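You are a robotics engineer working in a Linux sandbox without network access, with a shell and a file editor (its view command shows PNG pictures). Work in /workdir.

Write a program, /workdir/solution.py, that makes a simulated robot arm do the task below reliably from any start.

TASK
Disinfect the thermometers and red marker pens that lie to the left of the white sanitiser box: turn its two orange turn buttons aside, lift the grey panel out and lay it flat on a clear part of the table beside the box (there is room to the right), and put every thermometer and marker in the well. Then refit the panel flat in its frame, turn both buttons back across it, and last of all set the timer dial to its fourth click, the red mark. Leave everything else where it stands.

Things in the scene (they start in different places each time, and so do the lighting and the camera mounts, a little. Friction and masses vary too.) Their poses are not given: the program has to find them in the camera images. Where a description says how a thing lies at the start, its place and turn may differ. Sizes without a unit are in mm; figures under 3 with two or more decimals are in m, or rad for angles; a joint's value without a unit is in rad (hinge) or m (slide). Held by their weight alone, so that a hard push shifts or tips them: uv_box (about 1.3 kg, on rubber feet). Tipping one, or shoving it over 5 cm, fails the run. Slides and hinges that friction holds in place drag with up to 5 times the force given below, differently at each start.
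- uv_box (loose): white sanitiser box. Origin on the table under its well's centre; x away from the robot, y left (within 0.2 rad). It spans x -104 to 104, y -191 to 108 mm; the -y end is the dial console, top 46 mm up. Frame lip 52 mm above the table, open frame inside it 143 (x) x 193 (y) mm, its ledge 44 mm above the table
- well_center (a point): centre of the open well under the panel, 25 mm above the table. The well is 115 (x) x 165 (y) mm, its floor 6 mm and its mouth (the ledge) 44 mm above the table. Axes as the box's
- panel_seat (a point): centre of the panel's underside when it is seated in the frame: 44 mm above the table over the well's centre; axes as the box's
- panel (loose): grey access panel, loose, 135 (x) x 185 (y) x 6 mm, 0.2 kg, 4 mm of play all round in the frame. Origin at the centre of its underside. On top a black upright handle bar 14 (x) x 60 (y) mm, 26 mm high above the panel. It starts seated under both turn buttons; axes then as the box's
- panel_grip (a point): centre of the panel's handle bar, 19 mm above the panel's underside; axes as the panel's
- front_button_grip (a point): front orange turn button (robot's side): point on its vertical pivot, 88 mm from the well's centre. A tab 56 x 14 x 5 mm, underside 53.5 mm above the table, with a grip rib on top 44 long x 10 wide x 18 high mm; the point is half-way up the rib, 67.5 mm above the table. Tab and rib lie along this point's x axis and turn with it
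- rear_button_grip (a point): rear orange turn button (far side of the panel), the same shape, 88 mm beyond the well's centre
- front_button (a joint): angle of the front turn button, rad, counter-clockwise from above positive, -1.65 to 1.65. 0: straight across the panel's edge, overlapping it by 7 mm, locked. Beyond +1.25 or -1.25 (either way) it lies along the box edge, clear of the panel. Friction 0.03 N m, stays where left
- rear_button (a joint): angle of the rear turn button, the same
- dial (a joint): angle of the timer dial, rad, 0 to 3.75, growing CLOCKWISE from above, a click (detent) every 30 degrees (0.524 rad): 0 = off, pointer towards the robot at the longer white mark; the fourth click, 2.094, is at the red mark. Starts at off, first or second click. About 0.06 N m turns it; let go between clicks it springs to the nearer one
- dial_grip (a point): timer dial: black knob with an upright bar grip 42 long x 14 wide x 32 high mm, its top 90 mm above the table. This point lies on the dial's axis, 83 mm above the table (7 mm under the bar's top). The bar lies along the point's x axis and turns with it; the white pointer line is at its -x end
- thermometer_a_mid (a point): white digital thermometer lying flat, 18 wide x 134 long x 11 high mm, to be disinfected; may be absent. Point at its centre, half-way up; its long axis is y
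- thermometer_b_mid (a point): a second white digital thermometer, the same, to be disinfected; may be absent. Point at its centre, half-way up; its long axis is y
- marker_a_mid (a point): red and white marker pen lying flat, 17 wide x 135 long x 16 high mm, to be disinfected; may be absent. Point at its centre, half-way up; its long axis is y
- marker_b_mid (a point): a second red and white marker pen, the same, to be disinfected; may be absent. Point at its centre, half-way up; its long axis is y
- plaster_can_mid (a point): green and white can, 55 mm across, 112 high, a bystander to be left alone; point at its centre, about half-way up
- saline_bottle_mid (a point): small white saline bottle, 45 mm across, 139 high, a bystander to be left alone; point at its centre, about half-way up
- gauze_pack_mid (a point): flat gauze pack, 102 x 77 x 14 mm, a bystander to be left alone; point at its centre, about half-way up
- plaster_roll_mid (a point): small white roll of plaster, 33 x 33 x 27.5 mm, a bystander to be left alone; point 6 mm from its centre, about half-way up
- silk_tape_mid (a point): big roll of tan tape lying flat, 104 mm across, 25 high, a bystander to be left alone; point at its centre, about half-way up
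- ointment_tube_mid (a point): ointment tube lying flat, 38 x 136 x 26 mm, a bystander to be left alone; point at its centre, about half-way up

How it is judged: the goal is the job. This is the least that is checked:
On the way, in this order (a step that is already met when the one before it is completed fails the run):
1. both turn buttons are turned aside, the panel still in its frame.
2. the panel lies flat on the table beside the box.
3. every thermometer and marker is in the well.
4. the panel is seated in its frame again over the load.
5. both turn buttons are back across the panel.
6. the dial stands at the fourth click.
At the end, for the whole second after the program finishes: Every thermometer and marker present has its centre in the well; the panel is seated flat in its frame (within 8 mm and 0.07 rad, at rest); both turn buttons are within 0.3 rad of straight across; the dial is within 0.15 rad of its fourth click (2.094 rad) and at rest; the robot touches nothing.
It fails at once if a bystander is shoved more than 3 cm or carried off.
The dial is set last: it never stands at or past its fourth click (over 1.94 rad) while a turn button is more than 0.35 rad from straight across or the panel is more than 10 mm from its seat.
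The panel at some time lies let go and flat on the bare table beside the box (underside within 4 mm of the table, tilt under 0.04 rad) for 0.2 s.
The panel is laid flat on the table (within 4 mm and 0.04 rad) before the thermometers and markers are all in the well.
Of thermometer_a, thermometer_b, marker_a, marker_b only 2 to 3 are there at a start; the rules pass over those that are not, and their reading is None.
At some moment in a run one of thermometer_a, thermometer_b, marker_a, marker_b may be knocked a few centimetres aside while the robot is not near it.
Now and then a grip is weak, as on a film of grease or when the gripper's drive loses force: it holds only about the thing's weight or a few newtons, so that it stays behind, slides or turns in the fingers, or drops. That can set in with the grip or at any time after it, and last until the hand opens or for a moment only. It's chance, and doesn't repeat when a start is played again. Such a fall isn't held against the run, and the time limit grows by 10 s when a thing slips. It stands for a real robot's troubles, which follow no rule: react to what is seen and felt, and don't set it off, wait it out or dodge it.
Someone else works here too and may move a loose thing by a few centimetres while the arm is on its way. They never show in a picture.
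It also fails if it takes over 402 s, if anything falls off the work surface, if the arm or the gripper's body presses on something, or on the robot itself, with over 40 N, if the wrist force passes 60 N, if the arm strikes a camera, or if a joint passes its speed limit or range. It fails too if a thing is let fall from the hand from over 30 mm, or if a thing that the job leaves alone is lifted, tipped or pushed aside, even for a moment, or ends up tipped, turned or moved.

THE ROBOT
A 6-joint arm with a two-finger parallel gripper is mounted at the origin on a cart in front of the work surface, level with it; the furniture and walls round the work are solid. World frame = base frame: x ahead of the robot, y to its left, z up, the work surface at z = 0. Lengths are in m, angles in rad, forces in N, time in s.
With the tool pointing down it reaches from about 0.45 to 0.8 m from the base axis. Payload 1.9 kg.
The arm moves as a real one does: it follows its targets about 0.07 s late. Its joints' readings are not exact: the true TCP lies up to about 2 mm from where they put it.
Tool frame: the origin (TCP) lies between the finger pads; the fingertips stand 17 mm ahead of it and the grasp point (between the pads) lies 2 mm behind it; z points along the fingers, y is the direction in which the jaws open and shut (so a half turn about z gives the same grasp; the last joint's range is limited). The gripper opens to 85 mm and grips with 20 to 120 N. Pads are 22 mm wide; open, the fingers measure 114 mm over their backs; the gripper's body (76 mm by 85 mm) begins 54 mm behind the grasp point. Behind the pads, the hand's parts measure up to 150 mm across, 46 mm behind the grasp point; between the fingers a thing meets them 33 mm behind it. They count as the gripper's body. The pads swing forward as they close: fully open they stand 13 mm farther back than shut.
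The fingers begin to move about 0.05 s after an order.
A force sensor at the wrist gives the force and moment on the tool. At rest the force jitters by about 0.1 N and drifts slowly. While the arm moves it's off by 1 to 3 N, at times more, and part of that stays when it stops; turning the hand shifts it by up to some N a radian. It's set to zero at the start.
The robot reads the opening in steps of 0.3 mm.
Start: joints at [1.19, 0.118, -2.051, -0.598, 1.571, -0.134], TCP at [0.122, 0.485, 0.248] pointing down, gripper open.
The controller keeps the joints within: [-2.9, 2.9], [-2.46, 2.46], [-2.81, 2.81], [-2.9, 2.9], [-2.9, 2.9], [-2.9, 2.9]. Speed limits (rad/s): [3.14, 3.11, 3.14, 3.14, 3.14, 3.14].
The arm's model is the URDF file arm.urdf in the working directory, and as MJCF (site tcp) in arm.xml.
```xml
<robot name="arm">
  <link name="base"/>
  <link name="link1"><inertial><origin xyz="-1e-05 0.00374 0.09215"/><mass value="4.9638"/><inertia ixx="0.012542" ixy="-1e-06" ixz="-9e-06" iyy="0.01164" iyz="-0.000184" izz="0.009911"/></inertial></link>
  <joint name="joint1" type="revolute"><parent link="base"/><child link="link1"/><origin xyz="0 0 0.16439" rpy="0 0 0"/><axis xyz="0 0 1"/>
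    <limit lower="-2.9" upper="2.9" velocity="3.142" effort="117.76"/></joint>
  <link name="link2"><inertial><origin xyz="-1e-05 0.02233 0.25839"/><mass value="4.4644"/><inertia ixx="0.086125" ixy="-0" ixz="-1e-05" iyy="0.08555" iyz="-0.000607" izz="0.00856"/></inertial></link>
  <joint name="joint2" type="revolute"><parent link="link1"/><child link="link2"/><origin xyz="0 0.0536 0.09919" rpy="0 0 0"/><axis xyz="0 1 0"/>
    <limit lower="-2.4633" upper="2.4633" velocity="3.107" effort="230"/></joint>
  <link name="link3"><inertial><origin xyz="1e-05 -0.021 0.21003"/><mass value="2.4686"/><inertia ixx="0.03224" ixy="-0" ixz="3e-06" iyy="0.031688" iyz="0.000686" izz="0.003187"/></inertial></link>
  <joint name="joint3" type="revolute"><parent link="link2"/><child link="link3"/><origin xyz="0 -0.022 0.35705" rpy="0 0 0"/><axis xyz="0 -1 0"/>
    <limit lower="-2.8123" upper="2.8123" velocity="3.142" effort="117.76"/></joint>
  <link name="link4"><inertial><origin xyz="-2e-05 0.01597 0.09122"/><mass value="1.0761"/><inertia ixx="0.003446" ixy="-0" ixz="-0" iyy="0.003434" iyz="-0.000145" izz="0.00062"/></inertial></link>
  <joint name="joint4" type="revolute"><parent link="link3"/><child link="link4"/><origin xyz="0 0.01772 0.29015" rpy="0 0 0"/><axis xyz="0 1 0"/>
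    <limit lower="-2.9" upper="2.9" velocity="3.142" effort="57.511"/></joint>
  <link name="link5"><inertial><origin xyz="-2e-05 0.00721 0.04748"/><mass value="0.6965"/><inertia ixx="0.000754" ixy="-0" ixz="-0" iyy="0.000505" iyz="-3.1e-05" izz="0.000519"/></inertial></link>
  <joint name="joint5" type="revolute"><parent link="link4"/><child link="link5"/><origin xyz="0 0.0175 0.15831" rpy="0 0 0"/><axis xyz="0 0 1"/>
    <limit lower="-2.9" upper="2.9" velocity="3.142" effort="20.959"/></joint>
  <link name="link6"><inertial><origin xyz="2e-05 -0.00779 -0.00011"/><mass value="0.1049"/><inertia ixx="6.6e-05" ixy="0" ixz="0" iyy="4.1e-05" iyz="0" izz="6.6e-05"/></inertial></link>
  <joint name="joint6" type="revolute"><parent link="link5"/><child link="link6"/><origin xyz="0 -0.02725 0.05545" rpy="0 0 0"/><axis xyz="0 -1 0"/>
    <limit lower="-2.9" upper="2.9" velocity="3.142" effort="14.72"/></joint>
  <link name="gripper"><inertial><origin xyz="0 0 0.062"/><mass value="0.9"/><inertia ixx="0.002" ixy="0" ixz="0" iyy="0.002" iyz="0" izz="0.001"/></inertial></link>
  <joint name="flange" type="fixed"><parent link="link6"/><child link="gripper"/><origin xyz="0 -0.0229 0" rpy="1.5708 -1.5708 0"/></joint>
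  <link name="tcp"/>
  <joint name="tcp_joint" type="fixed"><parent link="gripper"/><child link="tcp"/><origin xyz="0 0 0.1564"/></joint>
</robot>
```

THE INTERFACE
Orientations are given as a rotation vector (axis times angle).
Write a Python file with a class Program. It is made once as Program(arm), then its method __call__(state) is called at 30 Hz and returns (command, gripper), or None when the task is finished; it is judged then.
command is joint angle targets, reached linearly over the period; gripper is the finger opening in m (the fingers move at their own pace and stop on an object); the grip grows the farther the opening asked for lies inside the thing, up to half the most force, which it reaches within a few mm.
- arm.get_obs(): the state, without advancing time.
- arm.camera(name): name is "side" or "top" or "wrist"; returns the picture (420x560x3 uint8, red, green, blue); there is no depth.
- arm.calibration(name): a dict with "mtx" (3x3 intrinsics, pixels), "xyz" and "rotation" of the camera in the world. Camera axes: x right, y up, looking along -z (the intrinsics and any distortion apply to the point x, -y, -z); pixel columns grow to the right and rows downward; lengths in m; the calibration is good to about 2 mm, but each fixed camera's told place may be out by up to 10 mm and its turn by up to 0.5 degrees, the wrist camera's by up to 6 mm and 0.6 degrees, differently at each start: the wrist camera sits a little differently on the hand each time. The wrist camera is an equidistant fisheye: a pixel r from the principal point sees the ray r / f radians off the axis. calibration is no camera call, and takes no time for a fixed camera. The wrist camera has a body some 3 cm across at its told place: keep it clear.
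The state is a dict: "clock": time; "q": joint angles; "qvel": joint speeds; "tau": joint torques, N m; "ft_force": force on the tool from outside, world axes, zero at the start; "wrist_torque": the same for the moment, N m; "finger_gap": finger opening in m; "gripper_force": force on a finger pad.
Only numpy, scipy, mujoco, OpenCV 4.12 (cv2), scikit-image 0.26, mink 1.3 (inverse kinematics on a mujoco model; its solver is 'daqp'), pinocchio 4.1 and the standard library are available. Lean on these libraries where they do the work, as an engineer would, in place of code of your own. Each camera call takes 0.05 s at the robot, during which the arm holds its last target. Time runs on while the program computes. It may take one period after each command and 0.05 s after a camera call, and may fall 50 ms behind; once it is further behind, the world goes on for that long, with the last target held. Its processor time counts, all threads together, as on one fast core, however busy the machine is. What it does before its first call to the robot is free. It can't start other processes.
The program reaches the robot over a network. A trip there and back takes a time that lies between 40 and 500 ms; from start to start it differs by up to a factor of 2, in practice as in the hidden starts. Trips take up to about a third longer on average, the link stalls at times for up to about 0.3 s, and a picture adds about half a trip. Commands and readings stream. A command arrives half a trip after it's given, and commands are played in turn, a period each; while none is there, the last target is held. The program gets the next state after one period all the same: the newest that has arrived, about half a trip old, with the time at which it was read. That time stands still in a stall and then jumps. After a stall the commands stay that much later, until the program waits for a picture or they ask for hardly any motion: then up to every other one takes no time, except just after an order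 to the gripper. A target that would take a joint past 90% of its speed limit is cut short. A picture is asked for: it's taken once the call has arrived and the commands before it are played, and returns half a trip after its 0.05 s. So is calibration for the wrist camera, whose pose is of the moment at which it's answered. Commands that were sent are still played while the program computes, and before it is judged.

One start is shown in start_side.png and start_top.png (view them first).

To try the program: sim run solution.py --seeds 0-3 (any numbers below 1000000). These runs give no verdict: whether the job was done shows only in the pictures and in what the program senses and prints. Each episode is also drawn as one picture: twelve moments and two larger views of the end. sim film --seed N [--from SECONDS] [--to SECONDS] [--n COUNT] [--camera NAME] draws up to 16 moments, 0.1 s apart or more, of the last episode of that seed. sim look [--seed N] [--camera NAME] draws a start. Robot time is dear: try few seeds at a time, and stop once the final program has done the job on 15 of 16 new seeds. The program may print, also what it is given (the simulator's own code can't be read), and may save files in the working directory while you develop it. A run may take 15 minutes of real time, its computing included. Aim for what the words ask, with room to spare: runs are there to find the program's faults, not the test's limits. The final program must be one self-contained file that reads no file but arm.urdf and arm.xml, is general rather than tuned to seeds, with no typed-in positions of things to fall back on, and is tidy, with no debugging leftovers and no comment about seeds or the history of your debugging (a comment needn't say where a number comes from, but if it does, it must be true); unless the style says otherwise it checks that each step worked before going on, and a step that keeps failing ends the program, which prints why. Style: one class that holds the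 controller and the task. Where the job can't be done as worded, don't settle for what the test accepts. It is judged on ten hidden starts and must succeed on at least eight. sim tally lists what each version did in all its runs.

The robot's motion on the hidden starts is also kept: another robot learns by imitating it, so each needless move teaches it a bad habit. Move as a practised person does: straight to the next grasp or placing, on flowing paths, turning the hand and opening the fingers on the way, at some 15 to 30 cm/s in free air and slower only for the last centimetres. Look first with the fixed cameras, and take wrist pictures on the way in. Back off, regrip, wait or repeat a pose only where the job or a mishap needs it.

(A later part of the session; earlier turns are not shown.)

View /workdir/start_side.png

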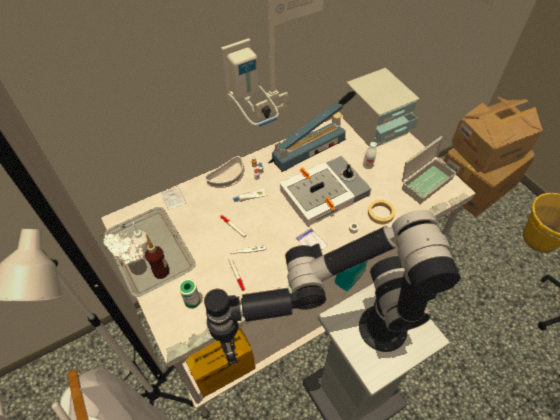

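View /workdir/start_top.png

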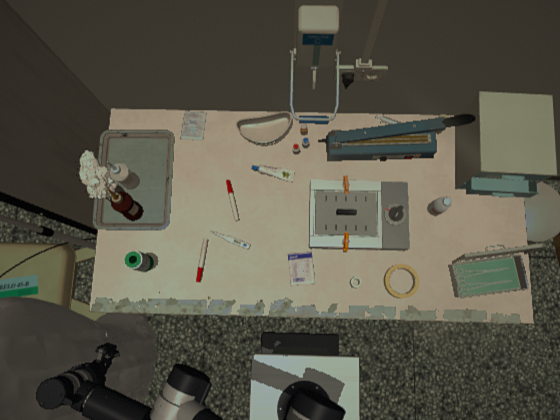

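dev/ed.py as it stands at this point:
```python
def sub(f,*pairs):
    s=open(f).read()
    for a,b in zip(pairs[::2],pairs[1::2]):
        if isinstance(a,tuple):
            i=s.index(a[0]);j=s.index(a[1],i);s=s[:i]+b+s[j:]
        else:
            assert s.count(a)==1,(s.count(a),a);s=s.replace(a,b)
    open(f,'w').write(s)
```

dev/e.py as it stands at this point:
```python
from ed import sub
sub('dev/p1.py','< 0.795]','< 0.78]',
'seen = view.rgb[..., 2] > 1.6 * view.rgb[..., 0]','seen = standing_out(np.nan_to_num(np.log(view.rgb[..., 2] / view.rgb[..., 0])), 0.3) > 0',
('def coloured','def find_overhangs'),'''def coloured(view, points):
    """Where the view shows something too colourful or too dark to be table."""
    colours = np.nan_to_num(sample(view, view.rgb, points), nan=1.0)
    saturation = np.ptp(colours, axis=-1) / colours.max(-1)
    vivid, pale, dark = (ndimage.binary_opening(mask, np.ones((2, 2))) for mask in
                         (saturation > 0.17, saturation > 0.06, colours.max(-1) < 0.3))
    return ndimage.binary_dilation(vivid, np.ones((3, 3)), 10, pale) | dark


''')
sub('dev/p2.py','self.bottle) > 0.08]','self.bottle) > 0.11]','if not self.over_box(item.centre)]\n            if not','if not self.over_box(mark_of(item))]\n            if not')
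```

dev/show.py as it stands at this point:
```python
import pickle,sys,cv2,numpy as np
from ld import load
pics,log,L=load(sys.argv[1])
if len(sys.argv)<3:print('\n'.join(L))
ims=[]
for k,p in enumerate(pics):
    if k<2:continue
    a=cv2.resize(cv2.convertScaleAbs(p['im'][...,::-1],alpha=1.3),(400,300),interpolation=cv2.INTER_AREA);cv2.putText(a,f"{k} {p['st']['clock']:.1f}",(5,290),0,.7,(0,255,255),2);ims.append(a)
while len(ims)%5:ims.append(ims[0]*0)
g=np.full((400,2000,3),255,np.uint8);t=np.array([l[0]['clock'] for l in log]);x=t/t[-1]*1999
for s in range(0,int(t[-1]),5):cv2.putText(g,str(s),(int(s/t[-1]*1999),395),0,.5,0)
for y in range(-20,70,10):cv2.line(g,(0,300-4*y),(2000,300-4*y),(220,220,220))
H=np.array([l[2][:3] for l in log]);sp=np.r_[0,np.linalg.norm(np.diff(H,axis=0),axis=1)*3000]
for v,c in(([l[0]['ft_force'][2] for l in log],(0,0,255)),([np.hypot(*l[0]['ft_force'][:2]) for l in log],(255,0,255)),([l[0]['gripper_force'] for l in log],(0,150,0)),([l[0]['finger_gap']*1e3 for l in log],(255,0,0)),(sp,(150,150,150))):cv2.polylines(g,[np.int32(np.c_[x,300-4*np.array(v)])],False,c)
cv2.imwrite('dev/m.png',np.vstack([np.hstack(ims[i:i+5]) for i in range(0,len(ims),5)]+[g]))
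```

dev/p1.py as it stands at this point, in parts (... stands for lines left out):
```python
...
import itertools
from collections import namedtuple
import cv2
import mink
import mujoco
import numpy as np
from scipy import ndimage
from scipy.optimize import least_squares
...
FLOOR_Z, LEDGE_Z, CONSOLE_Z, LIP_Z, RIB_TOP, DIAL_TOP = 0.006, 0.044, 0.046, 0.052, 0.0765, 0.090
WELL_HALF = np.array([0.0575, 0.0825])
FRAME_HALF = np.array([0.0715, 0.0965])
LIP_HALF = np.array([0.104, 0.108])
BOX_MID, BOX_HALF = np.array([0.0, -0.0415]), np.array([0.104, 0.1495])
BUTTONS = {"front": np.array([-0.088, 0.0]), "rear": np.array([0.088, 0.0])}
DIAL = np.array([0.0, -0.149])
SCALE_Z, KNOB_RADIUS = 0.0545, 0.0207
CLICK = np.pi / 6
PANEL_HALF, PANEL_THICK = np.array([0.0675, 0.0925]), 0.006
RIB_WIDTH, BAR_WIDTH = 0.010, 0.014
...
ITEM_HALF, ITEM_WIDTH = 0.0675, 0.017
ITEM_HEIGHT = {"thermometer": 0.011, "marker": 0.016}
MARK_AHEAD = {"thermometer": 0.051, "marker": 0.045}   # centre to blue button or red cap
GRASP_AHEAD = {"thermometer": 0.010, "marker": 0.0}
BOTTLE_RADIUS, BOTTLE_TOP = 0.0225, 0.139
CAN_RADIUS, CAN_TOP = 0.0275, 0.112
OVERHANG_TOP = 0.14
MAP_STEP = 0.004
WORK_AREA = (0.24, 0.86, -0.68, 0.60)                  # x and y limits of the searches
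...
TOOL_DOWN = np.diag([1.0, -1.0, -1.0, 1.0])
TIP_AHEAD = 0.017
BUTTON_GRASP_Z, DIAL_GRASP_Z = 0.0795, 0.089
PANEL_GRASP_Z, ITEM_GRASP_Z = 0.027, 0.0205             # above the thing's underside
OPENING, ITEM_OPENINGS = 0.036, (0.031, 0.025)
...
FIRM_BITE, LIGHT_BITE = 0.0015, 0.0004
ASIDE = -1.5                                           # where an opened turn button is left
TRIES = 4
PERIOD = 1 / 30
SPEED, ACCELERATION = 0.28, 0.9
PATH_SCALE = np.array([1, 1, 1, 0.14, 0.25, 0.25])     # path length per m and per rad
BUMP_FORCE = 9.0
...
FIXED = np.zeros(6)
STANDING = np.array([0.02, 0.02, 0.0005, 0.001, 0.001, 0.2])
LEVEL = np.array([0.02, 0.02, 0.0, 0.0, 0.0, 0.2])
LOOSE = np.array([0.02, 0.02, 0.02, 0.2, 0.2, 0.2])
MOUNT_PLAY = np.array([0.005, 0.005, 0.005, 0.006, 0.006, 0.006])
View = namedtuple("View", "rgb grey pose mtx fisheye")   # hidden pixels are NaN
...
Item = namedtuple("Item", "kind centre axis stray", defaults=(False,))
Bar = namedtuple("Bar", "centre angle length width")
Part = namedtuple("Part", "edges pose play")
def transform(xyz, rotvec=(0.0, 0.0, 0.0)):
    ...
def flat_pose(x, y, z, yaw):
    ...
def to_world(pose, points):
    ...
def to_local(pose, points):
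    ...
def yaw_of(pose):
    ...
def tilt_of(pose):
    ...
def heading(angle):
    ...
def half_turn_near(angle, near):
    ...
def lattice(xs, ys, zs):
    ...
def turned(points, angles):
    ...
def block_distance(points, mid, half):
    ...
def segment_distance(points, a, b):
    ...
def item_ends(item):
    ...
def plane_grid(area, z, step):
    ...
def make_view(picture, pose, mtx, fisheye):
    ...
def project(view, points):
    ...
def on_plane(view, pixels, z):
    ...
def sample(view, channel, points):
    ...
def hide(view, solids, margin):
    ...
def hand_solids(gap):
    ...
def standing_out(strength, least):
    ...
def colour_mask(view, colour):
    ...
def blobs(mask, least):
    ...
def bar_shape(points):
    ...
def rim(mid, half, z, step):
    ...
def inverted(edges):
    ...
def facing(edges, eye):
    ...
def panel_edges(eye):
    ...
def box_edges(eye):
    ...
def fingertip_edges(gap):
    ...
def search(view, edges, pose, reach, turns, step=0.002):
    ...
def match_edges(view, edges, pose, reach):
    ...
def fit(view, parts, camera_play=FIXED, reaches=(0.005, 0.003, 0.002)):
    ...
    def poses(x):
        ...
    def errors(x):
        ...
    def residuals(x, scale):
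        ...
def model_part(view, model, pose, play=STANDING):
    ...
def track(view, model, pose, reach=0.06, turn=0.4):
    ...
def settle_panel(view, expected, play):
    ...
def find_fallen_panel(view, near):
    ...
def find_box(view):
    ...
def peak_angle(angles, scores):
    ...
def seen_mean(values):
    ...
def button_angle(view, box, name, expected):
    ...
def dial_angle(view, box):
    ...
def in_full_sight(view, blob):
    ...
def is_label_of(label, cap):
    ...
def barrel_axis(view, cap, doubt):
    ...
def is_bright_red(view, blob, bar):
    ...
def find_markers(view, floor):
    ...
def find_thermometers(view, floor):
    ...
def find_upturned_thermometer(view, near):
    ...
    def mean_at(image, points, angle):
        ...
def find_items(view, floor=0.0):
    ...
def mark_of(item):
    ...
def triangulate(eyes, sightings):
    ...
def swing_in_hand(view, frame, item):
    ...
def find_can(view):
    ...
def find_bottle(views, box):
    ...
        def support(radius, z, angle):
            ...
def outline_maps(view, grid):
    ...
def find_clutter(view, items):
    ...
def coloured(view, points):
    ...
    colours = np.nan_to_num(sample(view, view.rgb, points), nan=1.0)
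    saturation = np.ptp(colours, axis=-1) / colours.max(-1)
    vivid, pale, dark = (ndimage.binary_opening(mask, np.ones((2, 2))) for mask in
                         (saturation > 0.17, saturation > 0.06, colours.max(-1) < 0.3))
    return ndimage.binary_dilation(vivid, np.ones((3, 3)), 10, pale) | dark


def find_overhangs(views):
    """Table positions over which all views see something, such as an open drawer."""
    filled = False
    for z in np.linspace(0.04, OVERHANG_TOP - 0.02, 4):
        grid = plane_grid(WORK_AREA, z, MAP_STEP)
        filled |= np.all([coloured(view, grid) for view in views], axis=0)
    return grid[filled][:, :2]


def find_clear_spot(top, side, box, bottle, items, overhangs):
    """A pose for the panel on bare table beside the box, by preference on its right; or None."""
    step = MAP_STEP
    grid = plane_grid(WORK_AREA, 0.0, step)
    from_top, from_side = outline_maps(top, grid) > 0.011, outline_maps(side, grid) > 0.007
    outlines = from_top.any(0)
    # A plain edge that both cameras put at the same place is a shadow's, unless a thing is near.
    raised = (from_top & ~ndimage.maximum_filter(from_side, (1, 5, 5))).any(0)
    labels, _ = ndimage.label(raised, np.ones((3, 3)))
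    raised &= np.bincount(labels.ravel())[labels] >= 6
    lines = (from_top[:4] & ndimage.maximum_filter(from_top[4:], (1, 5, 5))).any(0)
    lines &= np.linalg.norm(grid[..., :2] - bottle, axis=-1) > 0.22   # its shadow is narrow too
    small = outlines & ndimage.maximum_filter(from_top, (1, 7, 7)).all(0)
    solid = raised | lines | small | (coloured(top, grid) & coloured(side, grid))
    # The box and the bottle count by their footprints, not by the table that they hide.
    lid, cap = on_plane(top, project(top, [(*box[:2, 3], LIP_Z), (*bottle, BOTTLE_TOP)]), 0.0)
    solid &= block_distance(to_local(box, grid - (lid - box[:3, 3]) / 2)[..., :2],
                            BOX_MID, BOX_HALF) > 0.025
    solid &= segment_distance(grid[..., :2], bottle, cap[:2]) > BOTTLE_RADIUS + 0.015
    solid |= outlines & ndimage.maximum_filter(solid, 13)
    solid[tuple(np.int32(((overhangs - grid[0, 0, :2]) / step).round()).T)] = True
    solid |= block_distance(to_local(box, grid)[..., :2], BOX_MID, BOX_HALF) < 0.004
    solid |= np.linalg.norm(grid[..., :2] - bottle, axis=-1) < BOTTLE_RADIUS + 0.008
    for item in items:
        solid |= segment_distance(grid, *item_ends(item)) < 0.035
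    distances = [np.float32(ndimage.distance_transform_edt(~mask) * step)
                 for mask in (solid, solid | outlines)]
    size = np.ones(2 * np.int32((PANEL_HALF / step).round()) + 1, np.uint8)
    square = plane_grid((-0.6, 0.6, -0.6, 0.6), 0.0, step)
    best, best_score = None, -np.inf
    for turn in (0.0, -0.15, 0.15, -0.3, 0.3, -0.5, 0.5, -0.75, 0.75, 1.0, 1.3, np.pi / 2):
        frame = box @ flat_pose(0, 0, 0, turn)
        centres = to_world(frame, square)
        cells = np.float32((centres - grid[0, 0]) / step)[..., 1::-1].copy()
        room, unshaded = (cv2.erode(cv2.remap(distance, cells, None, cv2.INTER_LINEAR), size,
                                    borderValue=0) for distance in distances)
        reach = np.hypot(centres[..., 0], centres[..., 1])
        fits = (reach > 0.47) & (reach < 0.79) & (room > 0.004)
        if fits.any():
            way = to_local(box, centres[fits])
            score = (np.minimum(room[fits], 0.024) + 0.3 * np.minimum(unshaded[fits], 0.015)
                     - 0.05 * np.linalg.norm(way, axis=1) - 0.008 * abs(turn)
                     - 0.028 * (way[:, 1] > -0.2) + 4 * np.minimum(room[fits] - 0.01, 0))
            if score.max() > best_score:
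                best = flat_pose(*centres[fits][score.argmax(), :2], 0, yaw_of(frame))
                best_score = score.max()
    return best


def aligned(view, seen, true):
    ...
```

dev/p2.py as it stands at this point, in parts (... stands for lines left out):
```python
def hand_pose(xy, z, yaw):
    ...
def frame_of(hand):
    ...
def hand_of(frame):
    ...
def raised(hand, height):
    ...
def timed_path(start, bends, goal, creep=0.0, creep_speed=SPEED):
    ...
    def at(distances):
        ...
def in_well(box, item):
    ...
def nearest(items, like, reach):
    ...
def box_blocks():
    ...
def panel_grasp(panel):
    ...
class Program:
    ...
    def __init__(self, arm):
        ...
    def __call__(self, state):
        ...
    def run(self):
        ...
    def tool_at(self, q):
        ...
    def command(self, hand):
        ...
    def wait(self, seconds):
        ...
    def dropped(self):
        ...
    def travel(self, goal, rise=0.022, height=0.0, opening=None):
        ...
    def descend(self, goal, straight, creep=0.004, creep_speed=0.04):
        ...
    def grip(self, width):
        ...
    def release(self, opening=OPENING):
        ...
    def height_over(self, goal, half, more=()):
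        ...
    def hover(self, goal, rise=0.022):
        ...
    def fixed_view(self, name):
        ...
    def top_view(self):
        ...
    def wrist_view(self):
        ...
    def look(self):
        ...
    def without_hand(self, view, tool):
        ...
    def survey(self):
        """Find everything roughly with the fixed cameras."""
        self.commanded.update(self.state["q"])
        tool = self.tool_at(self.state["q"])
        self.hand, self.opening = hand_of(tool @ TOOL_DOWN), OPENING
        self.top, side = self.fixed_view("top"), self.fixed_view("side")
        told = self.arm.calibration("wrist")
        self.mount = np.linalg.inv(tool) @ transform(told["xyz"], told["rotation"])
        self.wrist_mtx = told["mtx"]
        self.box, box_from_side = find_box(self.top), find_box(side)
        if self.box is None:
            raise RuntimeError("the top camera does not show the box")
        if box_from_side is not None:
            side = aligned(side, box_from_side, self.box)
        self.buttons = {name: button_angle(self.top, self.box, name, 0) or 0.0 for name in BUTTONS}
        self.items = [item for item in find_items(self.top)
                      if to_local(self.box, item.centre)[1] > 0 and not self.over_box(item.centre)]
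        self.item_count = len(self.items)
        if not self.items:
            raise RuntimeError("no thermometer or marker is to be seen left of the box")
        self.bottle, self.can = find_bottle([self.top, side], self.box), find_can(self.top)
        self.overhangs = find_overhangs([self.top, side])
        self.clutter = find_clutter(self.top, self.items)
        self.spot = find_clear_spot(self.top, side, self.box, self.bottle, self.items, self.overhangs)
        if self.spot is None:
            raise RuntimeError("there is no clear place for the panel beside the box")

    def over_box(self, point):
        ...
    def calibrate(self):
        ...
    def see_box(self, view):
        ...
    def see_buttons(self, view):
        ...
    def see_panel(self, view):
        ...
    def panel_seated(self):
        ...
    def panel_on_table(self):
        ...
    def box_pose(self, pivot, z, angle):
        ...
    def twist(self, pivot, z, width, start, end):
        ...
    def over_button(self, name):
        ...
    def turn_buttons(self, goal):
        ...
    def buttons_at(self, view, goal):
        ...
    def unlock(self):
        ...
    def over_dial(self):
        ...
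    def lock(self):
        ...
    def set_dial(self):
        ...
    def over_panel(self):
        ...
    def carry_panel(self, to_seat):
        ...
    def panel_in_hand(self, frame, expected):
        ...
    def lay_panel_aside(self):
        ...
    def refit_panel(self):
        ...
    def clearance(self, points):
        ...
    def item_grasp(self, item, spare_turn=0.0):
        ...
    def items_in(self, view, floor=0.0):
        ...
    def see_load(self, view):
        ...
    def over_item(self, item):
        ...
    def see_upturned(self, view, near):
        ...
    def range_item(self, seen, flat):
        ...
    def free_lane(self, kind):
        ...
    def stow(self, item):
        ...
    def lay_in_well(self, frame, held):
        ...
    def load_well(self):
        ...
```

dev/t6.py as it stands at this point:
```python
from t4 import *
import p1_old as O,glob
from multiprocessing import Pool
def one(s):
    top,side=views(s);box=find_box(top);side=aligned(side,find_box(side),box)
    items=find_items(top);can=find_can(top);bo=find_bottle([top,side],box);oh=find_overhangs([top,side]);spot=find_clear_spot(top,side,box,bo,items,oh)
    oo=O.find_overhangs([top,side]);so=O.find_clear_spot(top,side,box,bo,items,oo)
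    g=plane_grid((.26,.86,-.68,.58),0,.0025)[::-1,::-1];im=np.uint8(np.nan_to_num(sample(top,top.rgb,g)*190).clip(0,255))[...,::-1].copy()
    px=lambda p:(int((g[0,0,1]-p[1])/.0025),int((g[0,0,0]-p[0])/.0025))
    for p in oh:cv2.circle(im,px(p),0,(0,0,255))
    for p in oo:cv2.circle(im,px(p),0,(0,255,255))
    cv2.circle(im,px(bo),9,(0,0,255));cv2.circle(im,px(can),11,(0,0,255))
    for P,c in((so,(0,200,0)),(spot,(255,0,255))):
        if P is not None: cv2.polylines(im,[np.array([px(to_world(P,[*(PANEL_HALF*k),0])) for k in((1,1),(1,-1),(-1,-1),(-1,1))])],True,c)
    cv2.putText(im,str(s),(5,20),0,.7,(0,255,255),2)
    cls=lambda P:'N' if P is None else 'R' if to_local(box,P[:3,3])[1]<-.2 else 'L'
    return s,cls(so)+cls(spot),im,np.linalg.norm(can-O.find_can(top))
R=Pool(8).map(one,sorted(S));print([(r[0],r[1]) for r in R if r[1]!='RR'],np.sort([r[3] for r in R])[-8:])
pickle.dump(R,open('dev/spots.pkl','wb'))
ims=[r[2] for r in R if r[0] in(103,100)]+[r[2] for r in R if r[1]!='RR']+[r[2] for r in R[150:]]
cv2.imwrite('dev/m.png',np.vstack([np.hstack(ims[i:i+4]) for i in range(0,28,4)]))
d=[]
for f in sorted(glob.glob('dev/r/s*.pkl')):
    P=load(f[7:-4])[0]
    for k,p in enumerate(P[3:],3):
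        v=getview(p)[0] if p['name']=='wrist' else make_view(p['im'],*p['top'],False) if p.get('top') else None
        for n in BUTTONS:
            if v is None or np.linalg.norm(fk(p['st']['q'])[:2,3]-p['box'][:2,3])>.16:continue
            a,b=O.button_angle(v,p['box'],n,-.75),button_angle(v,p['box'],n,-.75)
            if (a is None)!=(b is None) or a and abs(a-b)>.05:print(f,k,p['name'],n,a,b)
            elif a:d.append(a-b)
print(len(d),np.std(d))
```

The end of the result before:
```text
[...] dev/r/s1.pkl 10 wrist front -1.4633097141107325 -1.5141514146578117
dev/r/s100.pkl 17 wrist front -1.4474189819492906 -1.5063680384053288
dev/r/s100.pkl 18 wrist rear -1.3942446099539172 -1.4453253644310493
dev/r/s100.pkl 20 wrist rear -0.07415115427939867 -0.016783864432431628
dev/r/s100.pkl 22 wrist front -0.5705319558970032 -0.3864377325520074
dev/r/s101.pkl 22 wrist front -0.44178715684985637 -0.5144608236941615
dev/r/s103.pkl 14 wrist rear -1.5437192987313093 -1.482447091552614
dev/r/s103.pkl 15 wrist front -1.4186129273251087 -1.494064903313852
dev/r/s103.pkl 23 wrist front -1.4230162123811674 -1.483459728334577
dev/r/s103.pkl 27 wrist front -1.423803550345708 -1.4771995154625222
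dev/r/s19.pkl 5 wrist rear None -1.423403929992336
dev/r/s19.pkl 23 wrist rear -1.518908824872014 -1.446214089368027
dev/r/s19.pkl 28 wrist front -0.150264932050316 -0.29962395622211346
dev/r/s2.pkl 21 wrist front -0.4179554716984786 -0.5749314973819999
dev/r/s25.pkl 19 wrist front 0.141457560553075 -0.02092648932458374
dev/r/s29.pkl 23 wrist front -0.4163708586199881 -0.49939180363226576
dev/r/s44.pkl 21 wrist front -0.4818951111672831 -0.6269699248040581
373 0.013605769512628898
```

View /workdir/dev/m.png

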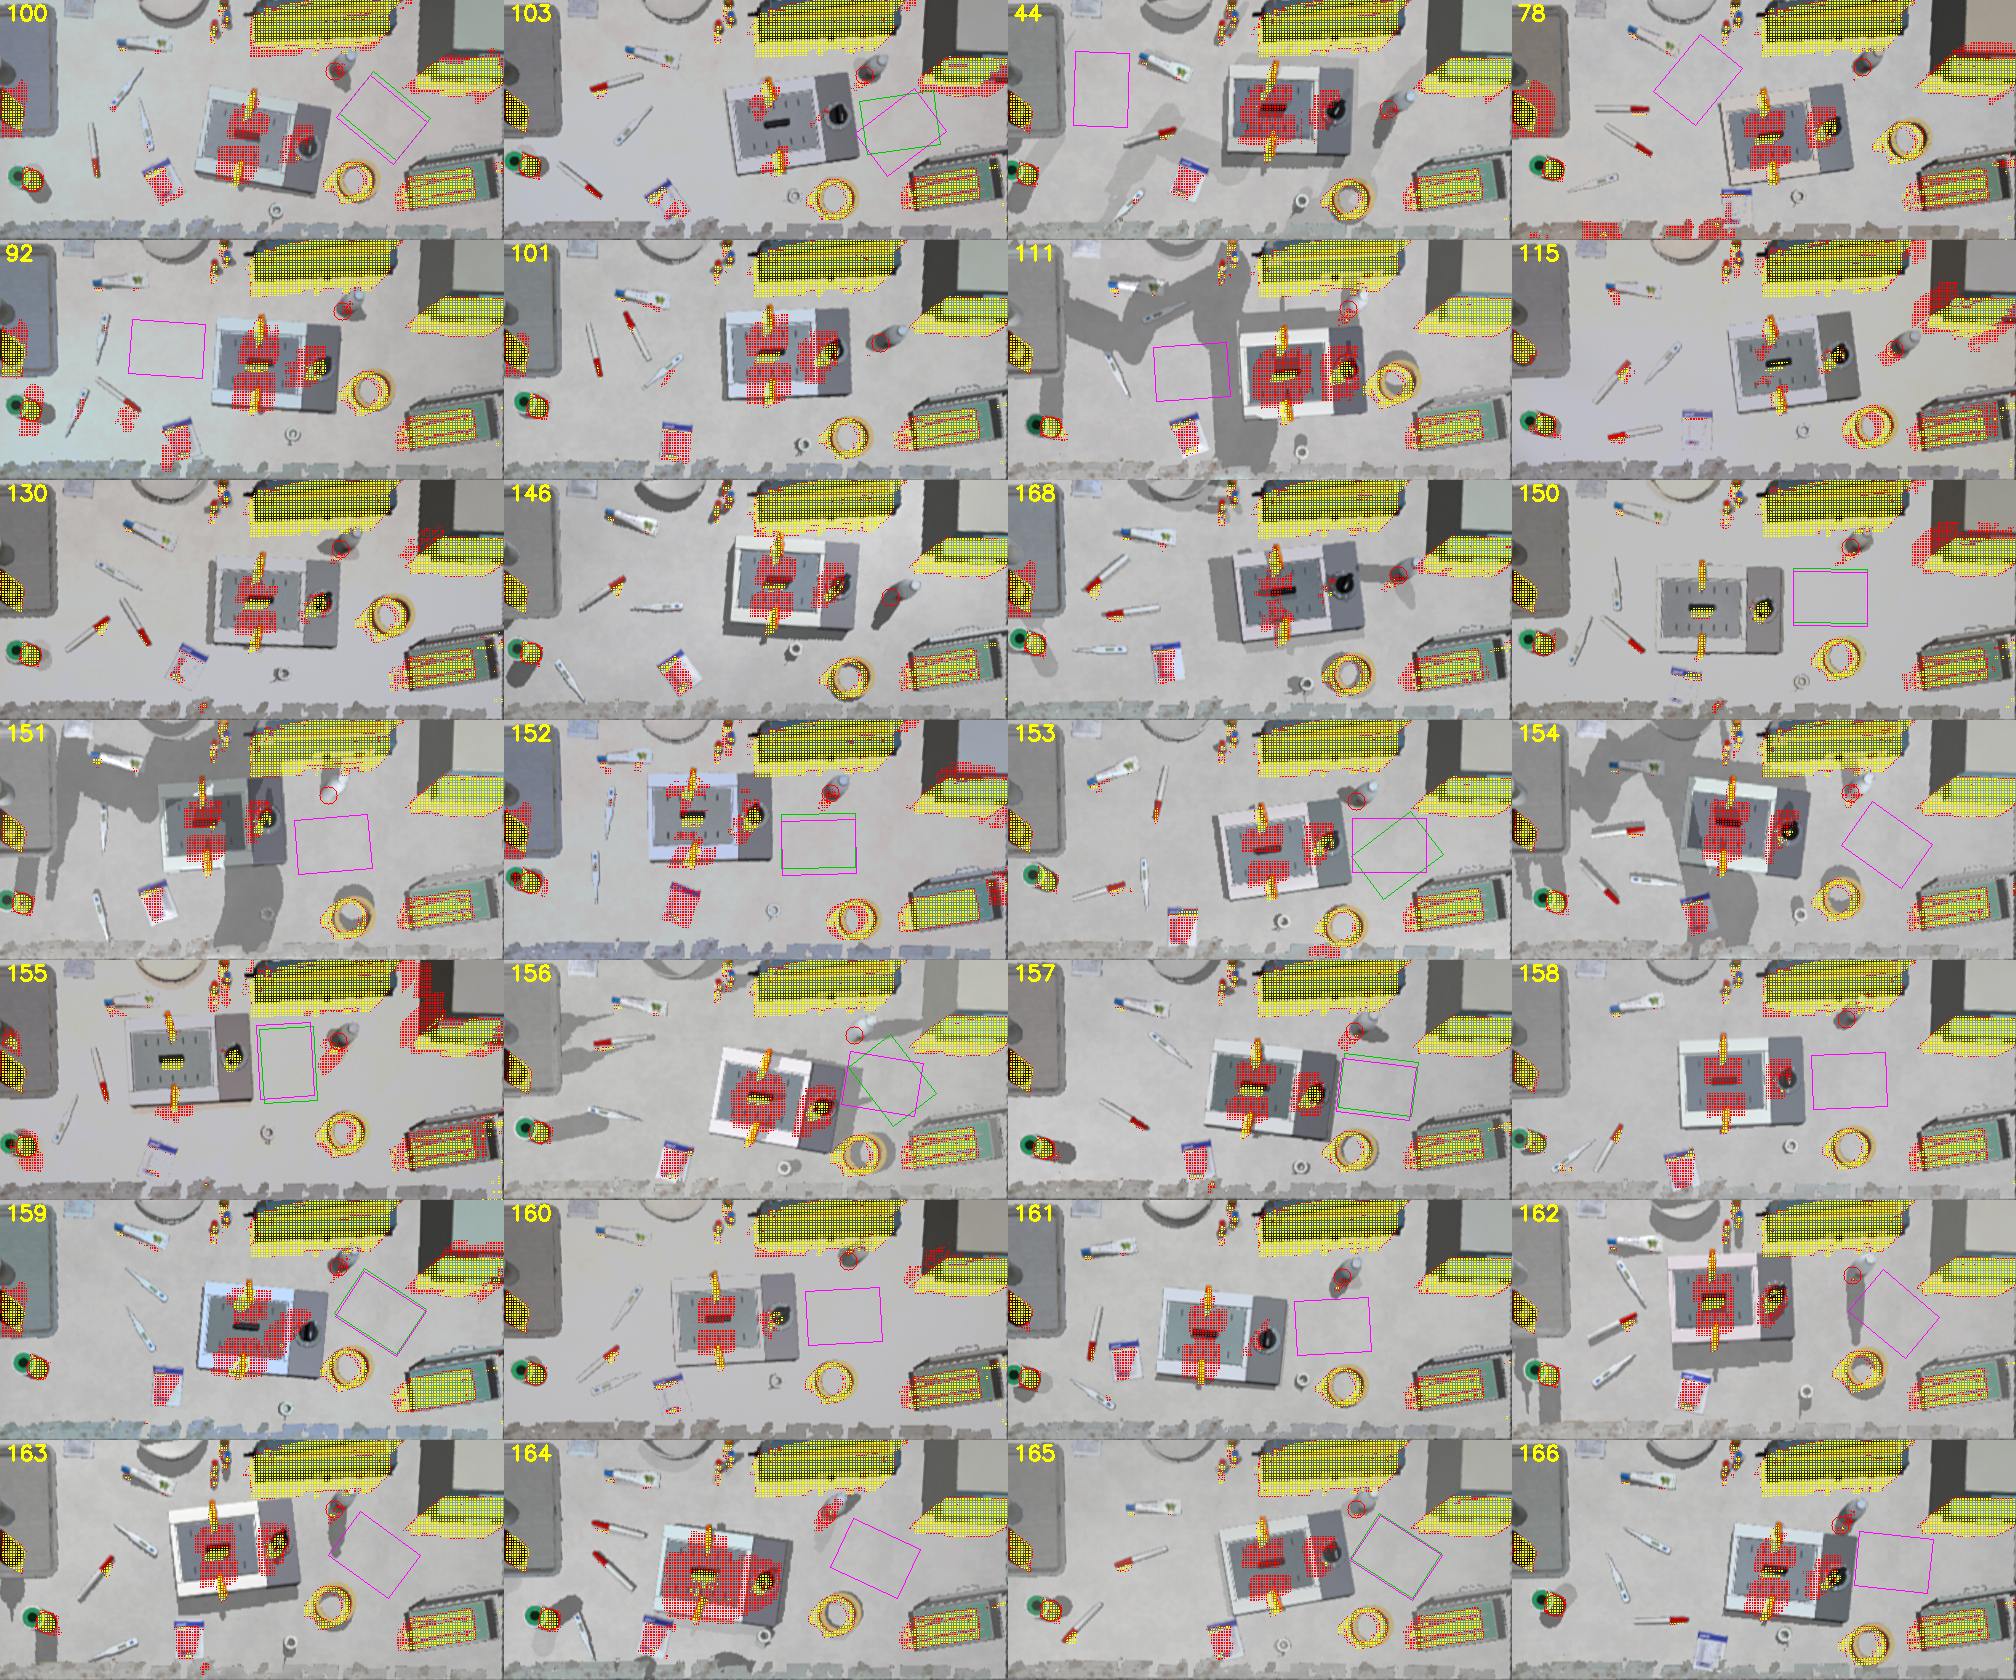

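```bash
cd /workdir && cat > dev/e.py <<'E'
from ed import sub
sub('dev/p1.py','def find_overhangs(views):','def find_overhangs(views, box):',
'''"""Table positions over which all views see something, such as an open drawer."""''','''"""Positions off the box over which all views see something, such as an open drawer."""''',
'    return grid[filled][:, :2]','    filled &= block_distance(to_local(box, grid)[..., :2], BOX_MID, BOX_HALF) > 0.025\n    return grid[filled][:, :2]',
'*item_ends(item)) < 0.035','*item_ends(item)) < 0.02',
'for turn in (0.0, -0.15, 0.15, -0.3, 0.3, -0.5, 0.5, -0.75, 0.75, 1.0, 1.3, np.pi / 2):','for turn in np.arange(-7, 13) * np.pi / 20:',
'(reach > 0.47)','(reach > 0.42)')
sub('dev/p2.py','find_overhangs([self.top, side])','find_overhangs([self.top, side], self.box)')
sub('dev/t6.py','oh=find_overhangs([top,side])','oh=find_overhangs([top,side],box)','np.linalg.norm(can-O.find_can(top))','np.r_[can,O.find_can(top)]','np.sort([r[3] for r in R])[-8:]','[(r[0],r[3].round(3)) for r in R if np.linalg.norm(r[3][:2]-r[3][2:])>.006 or r[3][1]<.35]',("    for p in oo","    cv2.circle(im,px(bo)"),'','px(p),0,(0,0,255)','px(p),0,(0,255,255)','\nd=[]','\nsys.exit()\nd=[]')
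E
PYTHONPATH=dev python3 dev/e.py; python3 dev/t6.py; python3 dev/show.py 101 | grep -E 'pic[2-6] '
```

View /workdir/dev/m.png

```text
[(14, 'RL'), (25, 'RL'), (44, 'LL'), (46, 'RL'), (78, 'LL'), (92, 'LL'), (101, 'NL'), (111, 'LL'), (115, 'NN'), (130, 'NL'), (146, 'NL'), (168, 'NN')] [(42, array([0.432, 0.469, 0.3  , 0.791])), (80, array([0.404, 0.486, 0.304, 0.794])), (87, array([0.437, 0.442, 0.311, 0.801])), (91, array([0.449, 0.475, 0.311, 0.8  ])), (120, array([0.433, 0.465, 0.311, 0.797])), (126, array([0.441, 0.468, 0.31 , 0.794])), (140, array([0.439, 0.524, 0.312, 0.788])), (155, array([0.391, 0.512, 0.312, 0.789])), (164, array([0.408, 0.464, 0.31 , 0.797])), (166, array([0.444, 0.47 , 0.311, 0.798]))]
5.3 pic2 wrist hand [ 0.4902 -0.0912  0.16    0.0168] qerr 0.0017
10.7 pic3 wrist hand [ 0.6538 -0.0844  0.125   0.1283] qerr 0.0015
15.0 pic4 wrist hand [ 0.5654 -0.086   0.139  -1.541 ] qerr 0.0017
20.1 pic5 wrist hand [ 0.4023  0.3617  0.051  -1.6812] qerr 0.0019
21.6 pic6 wrist hand [ 0.4024  0.3609  0.028  -1.6817] qerr 0.0013
```

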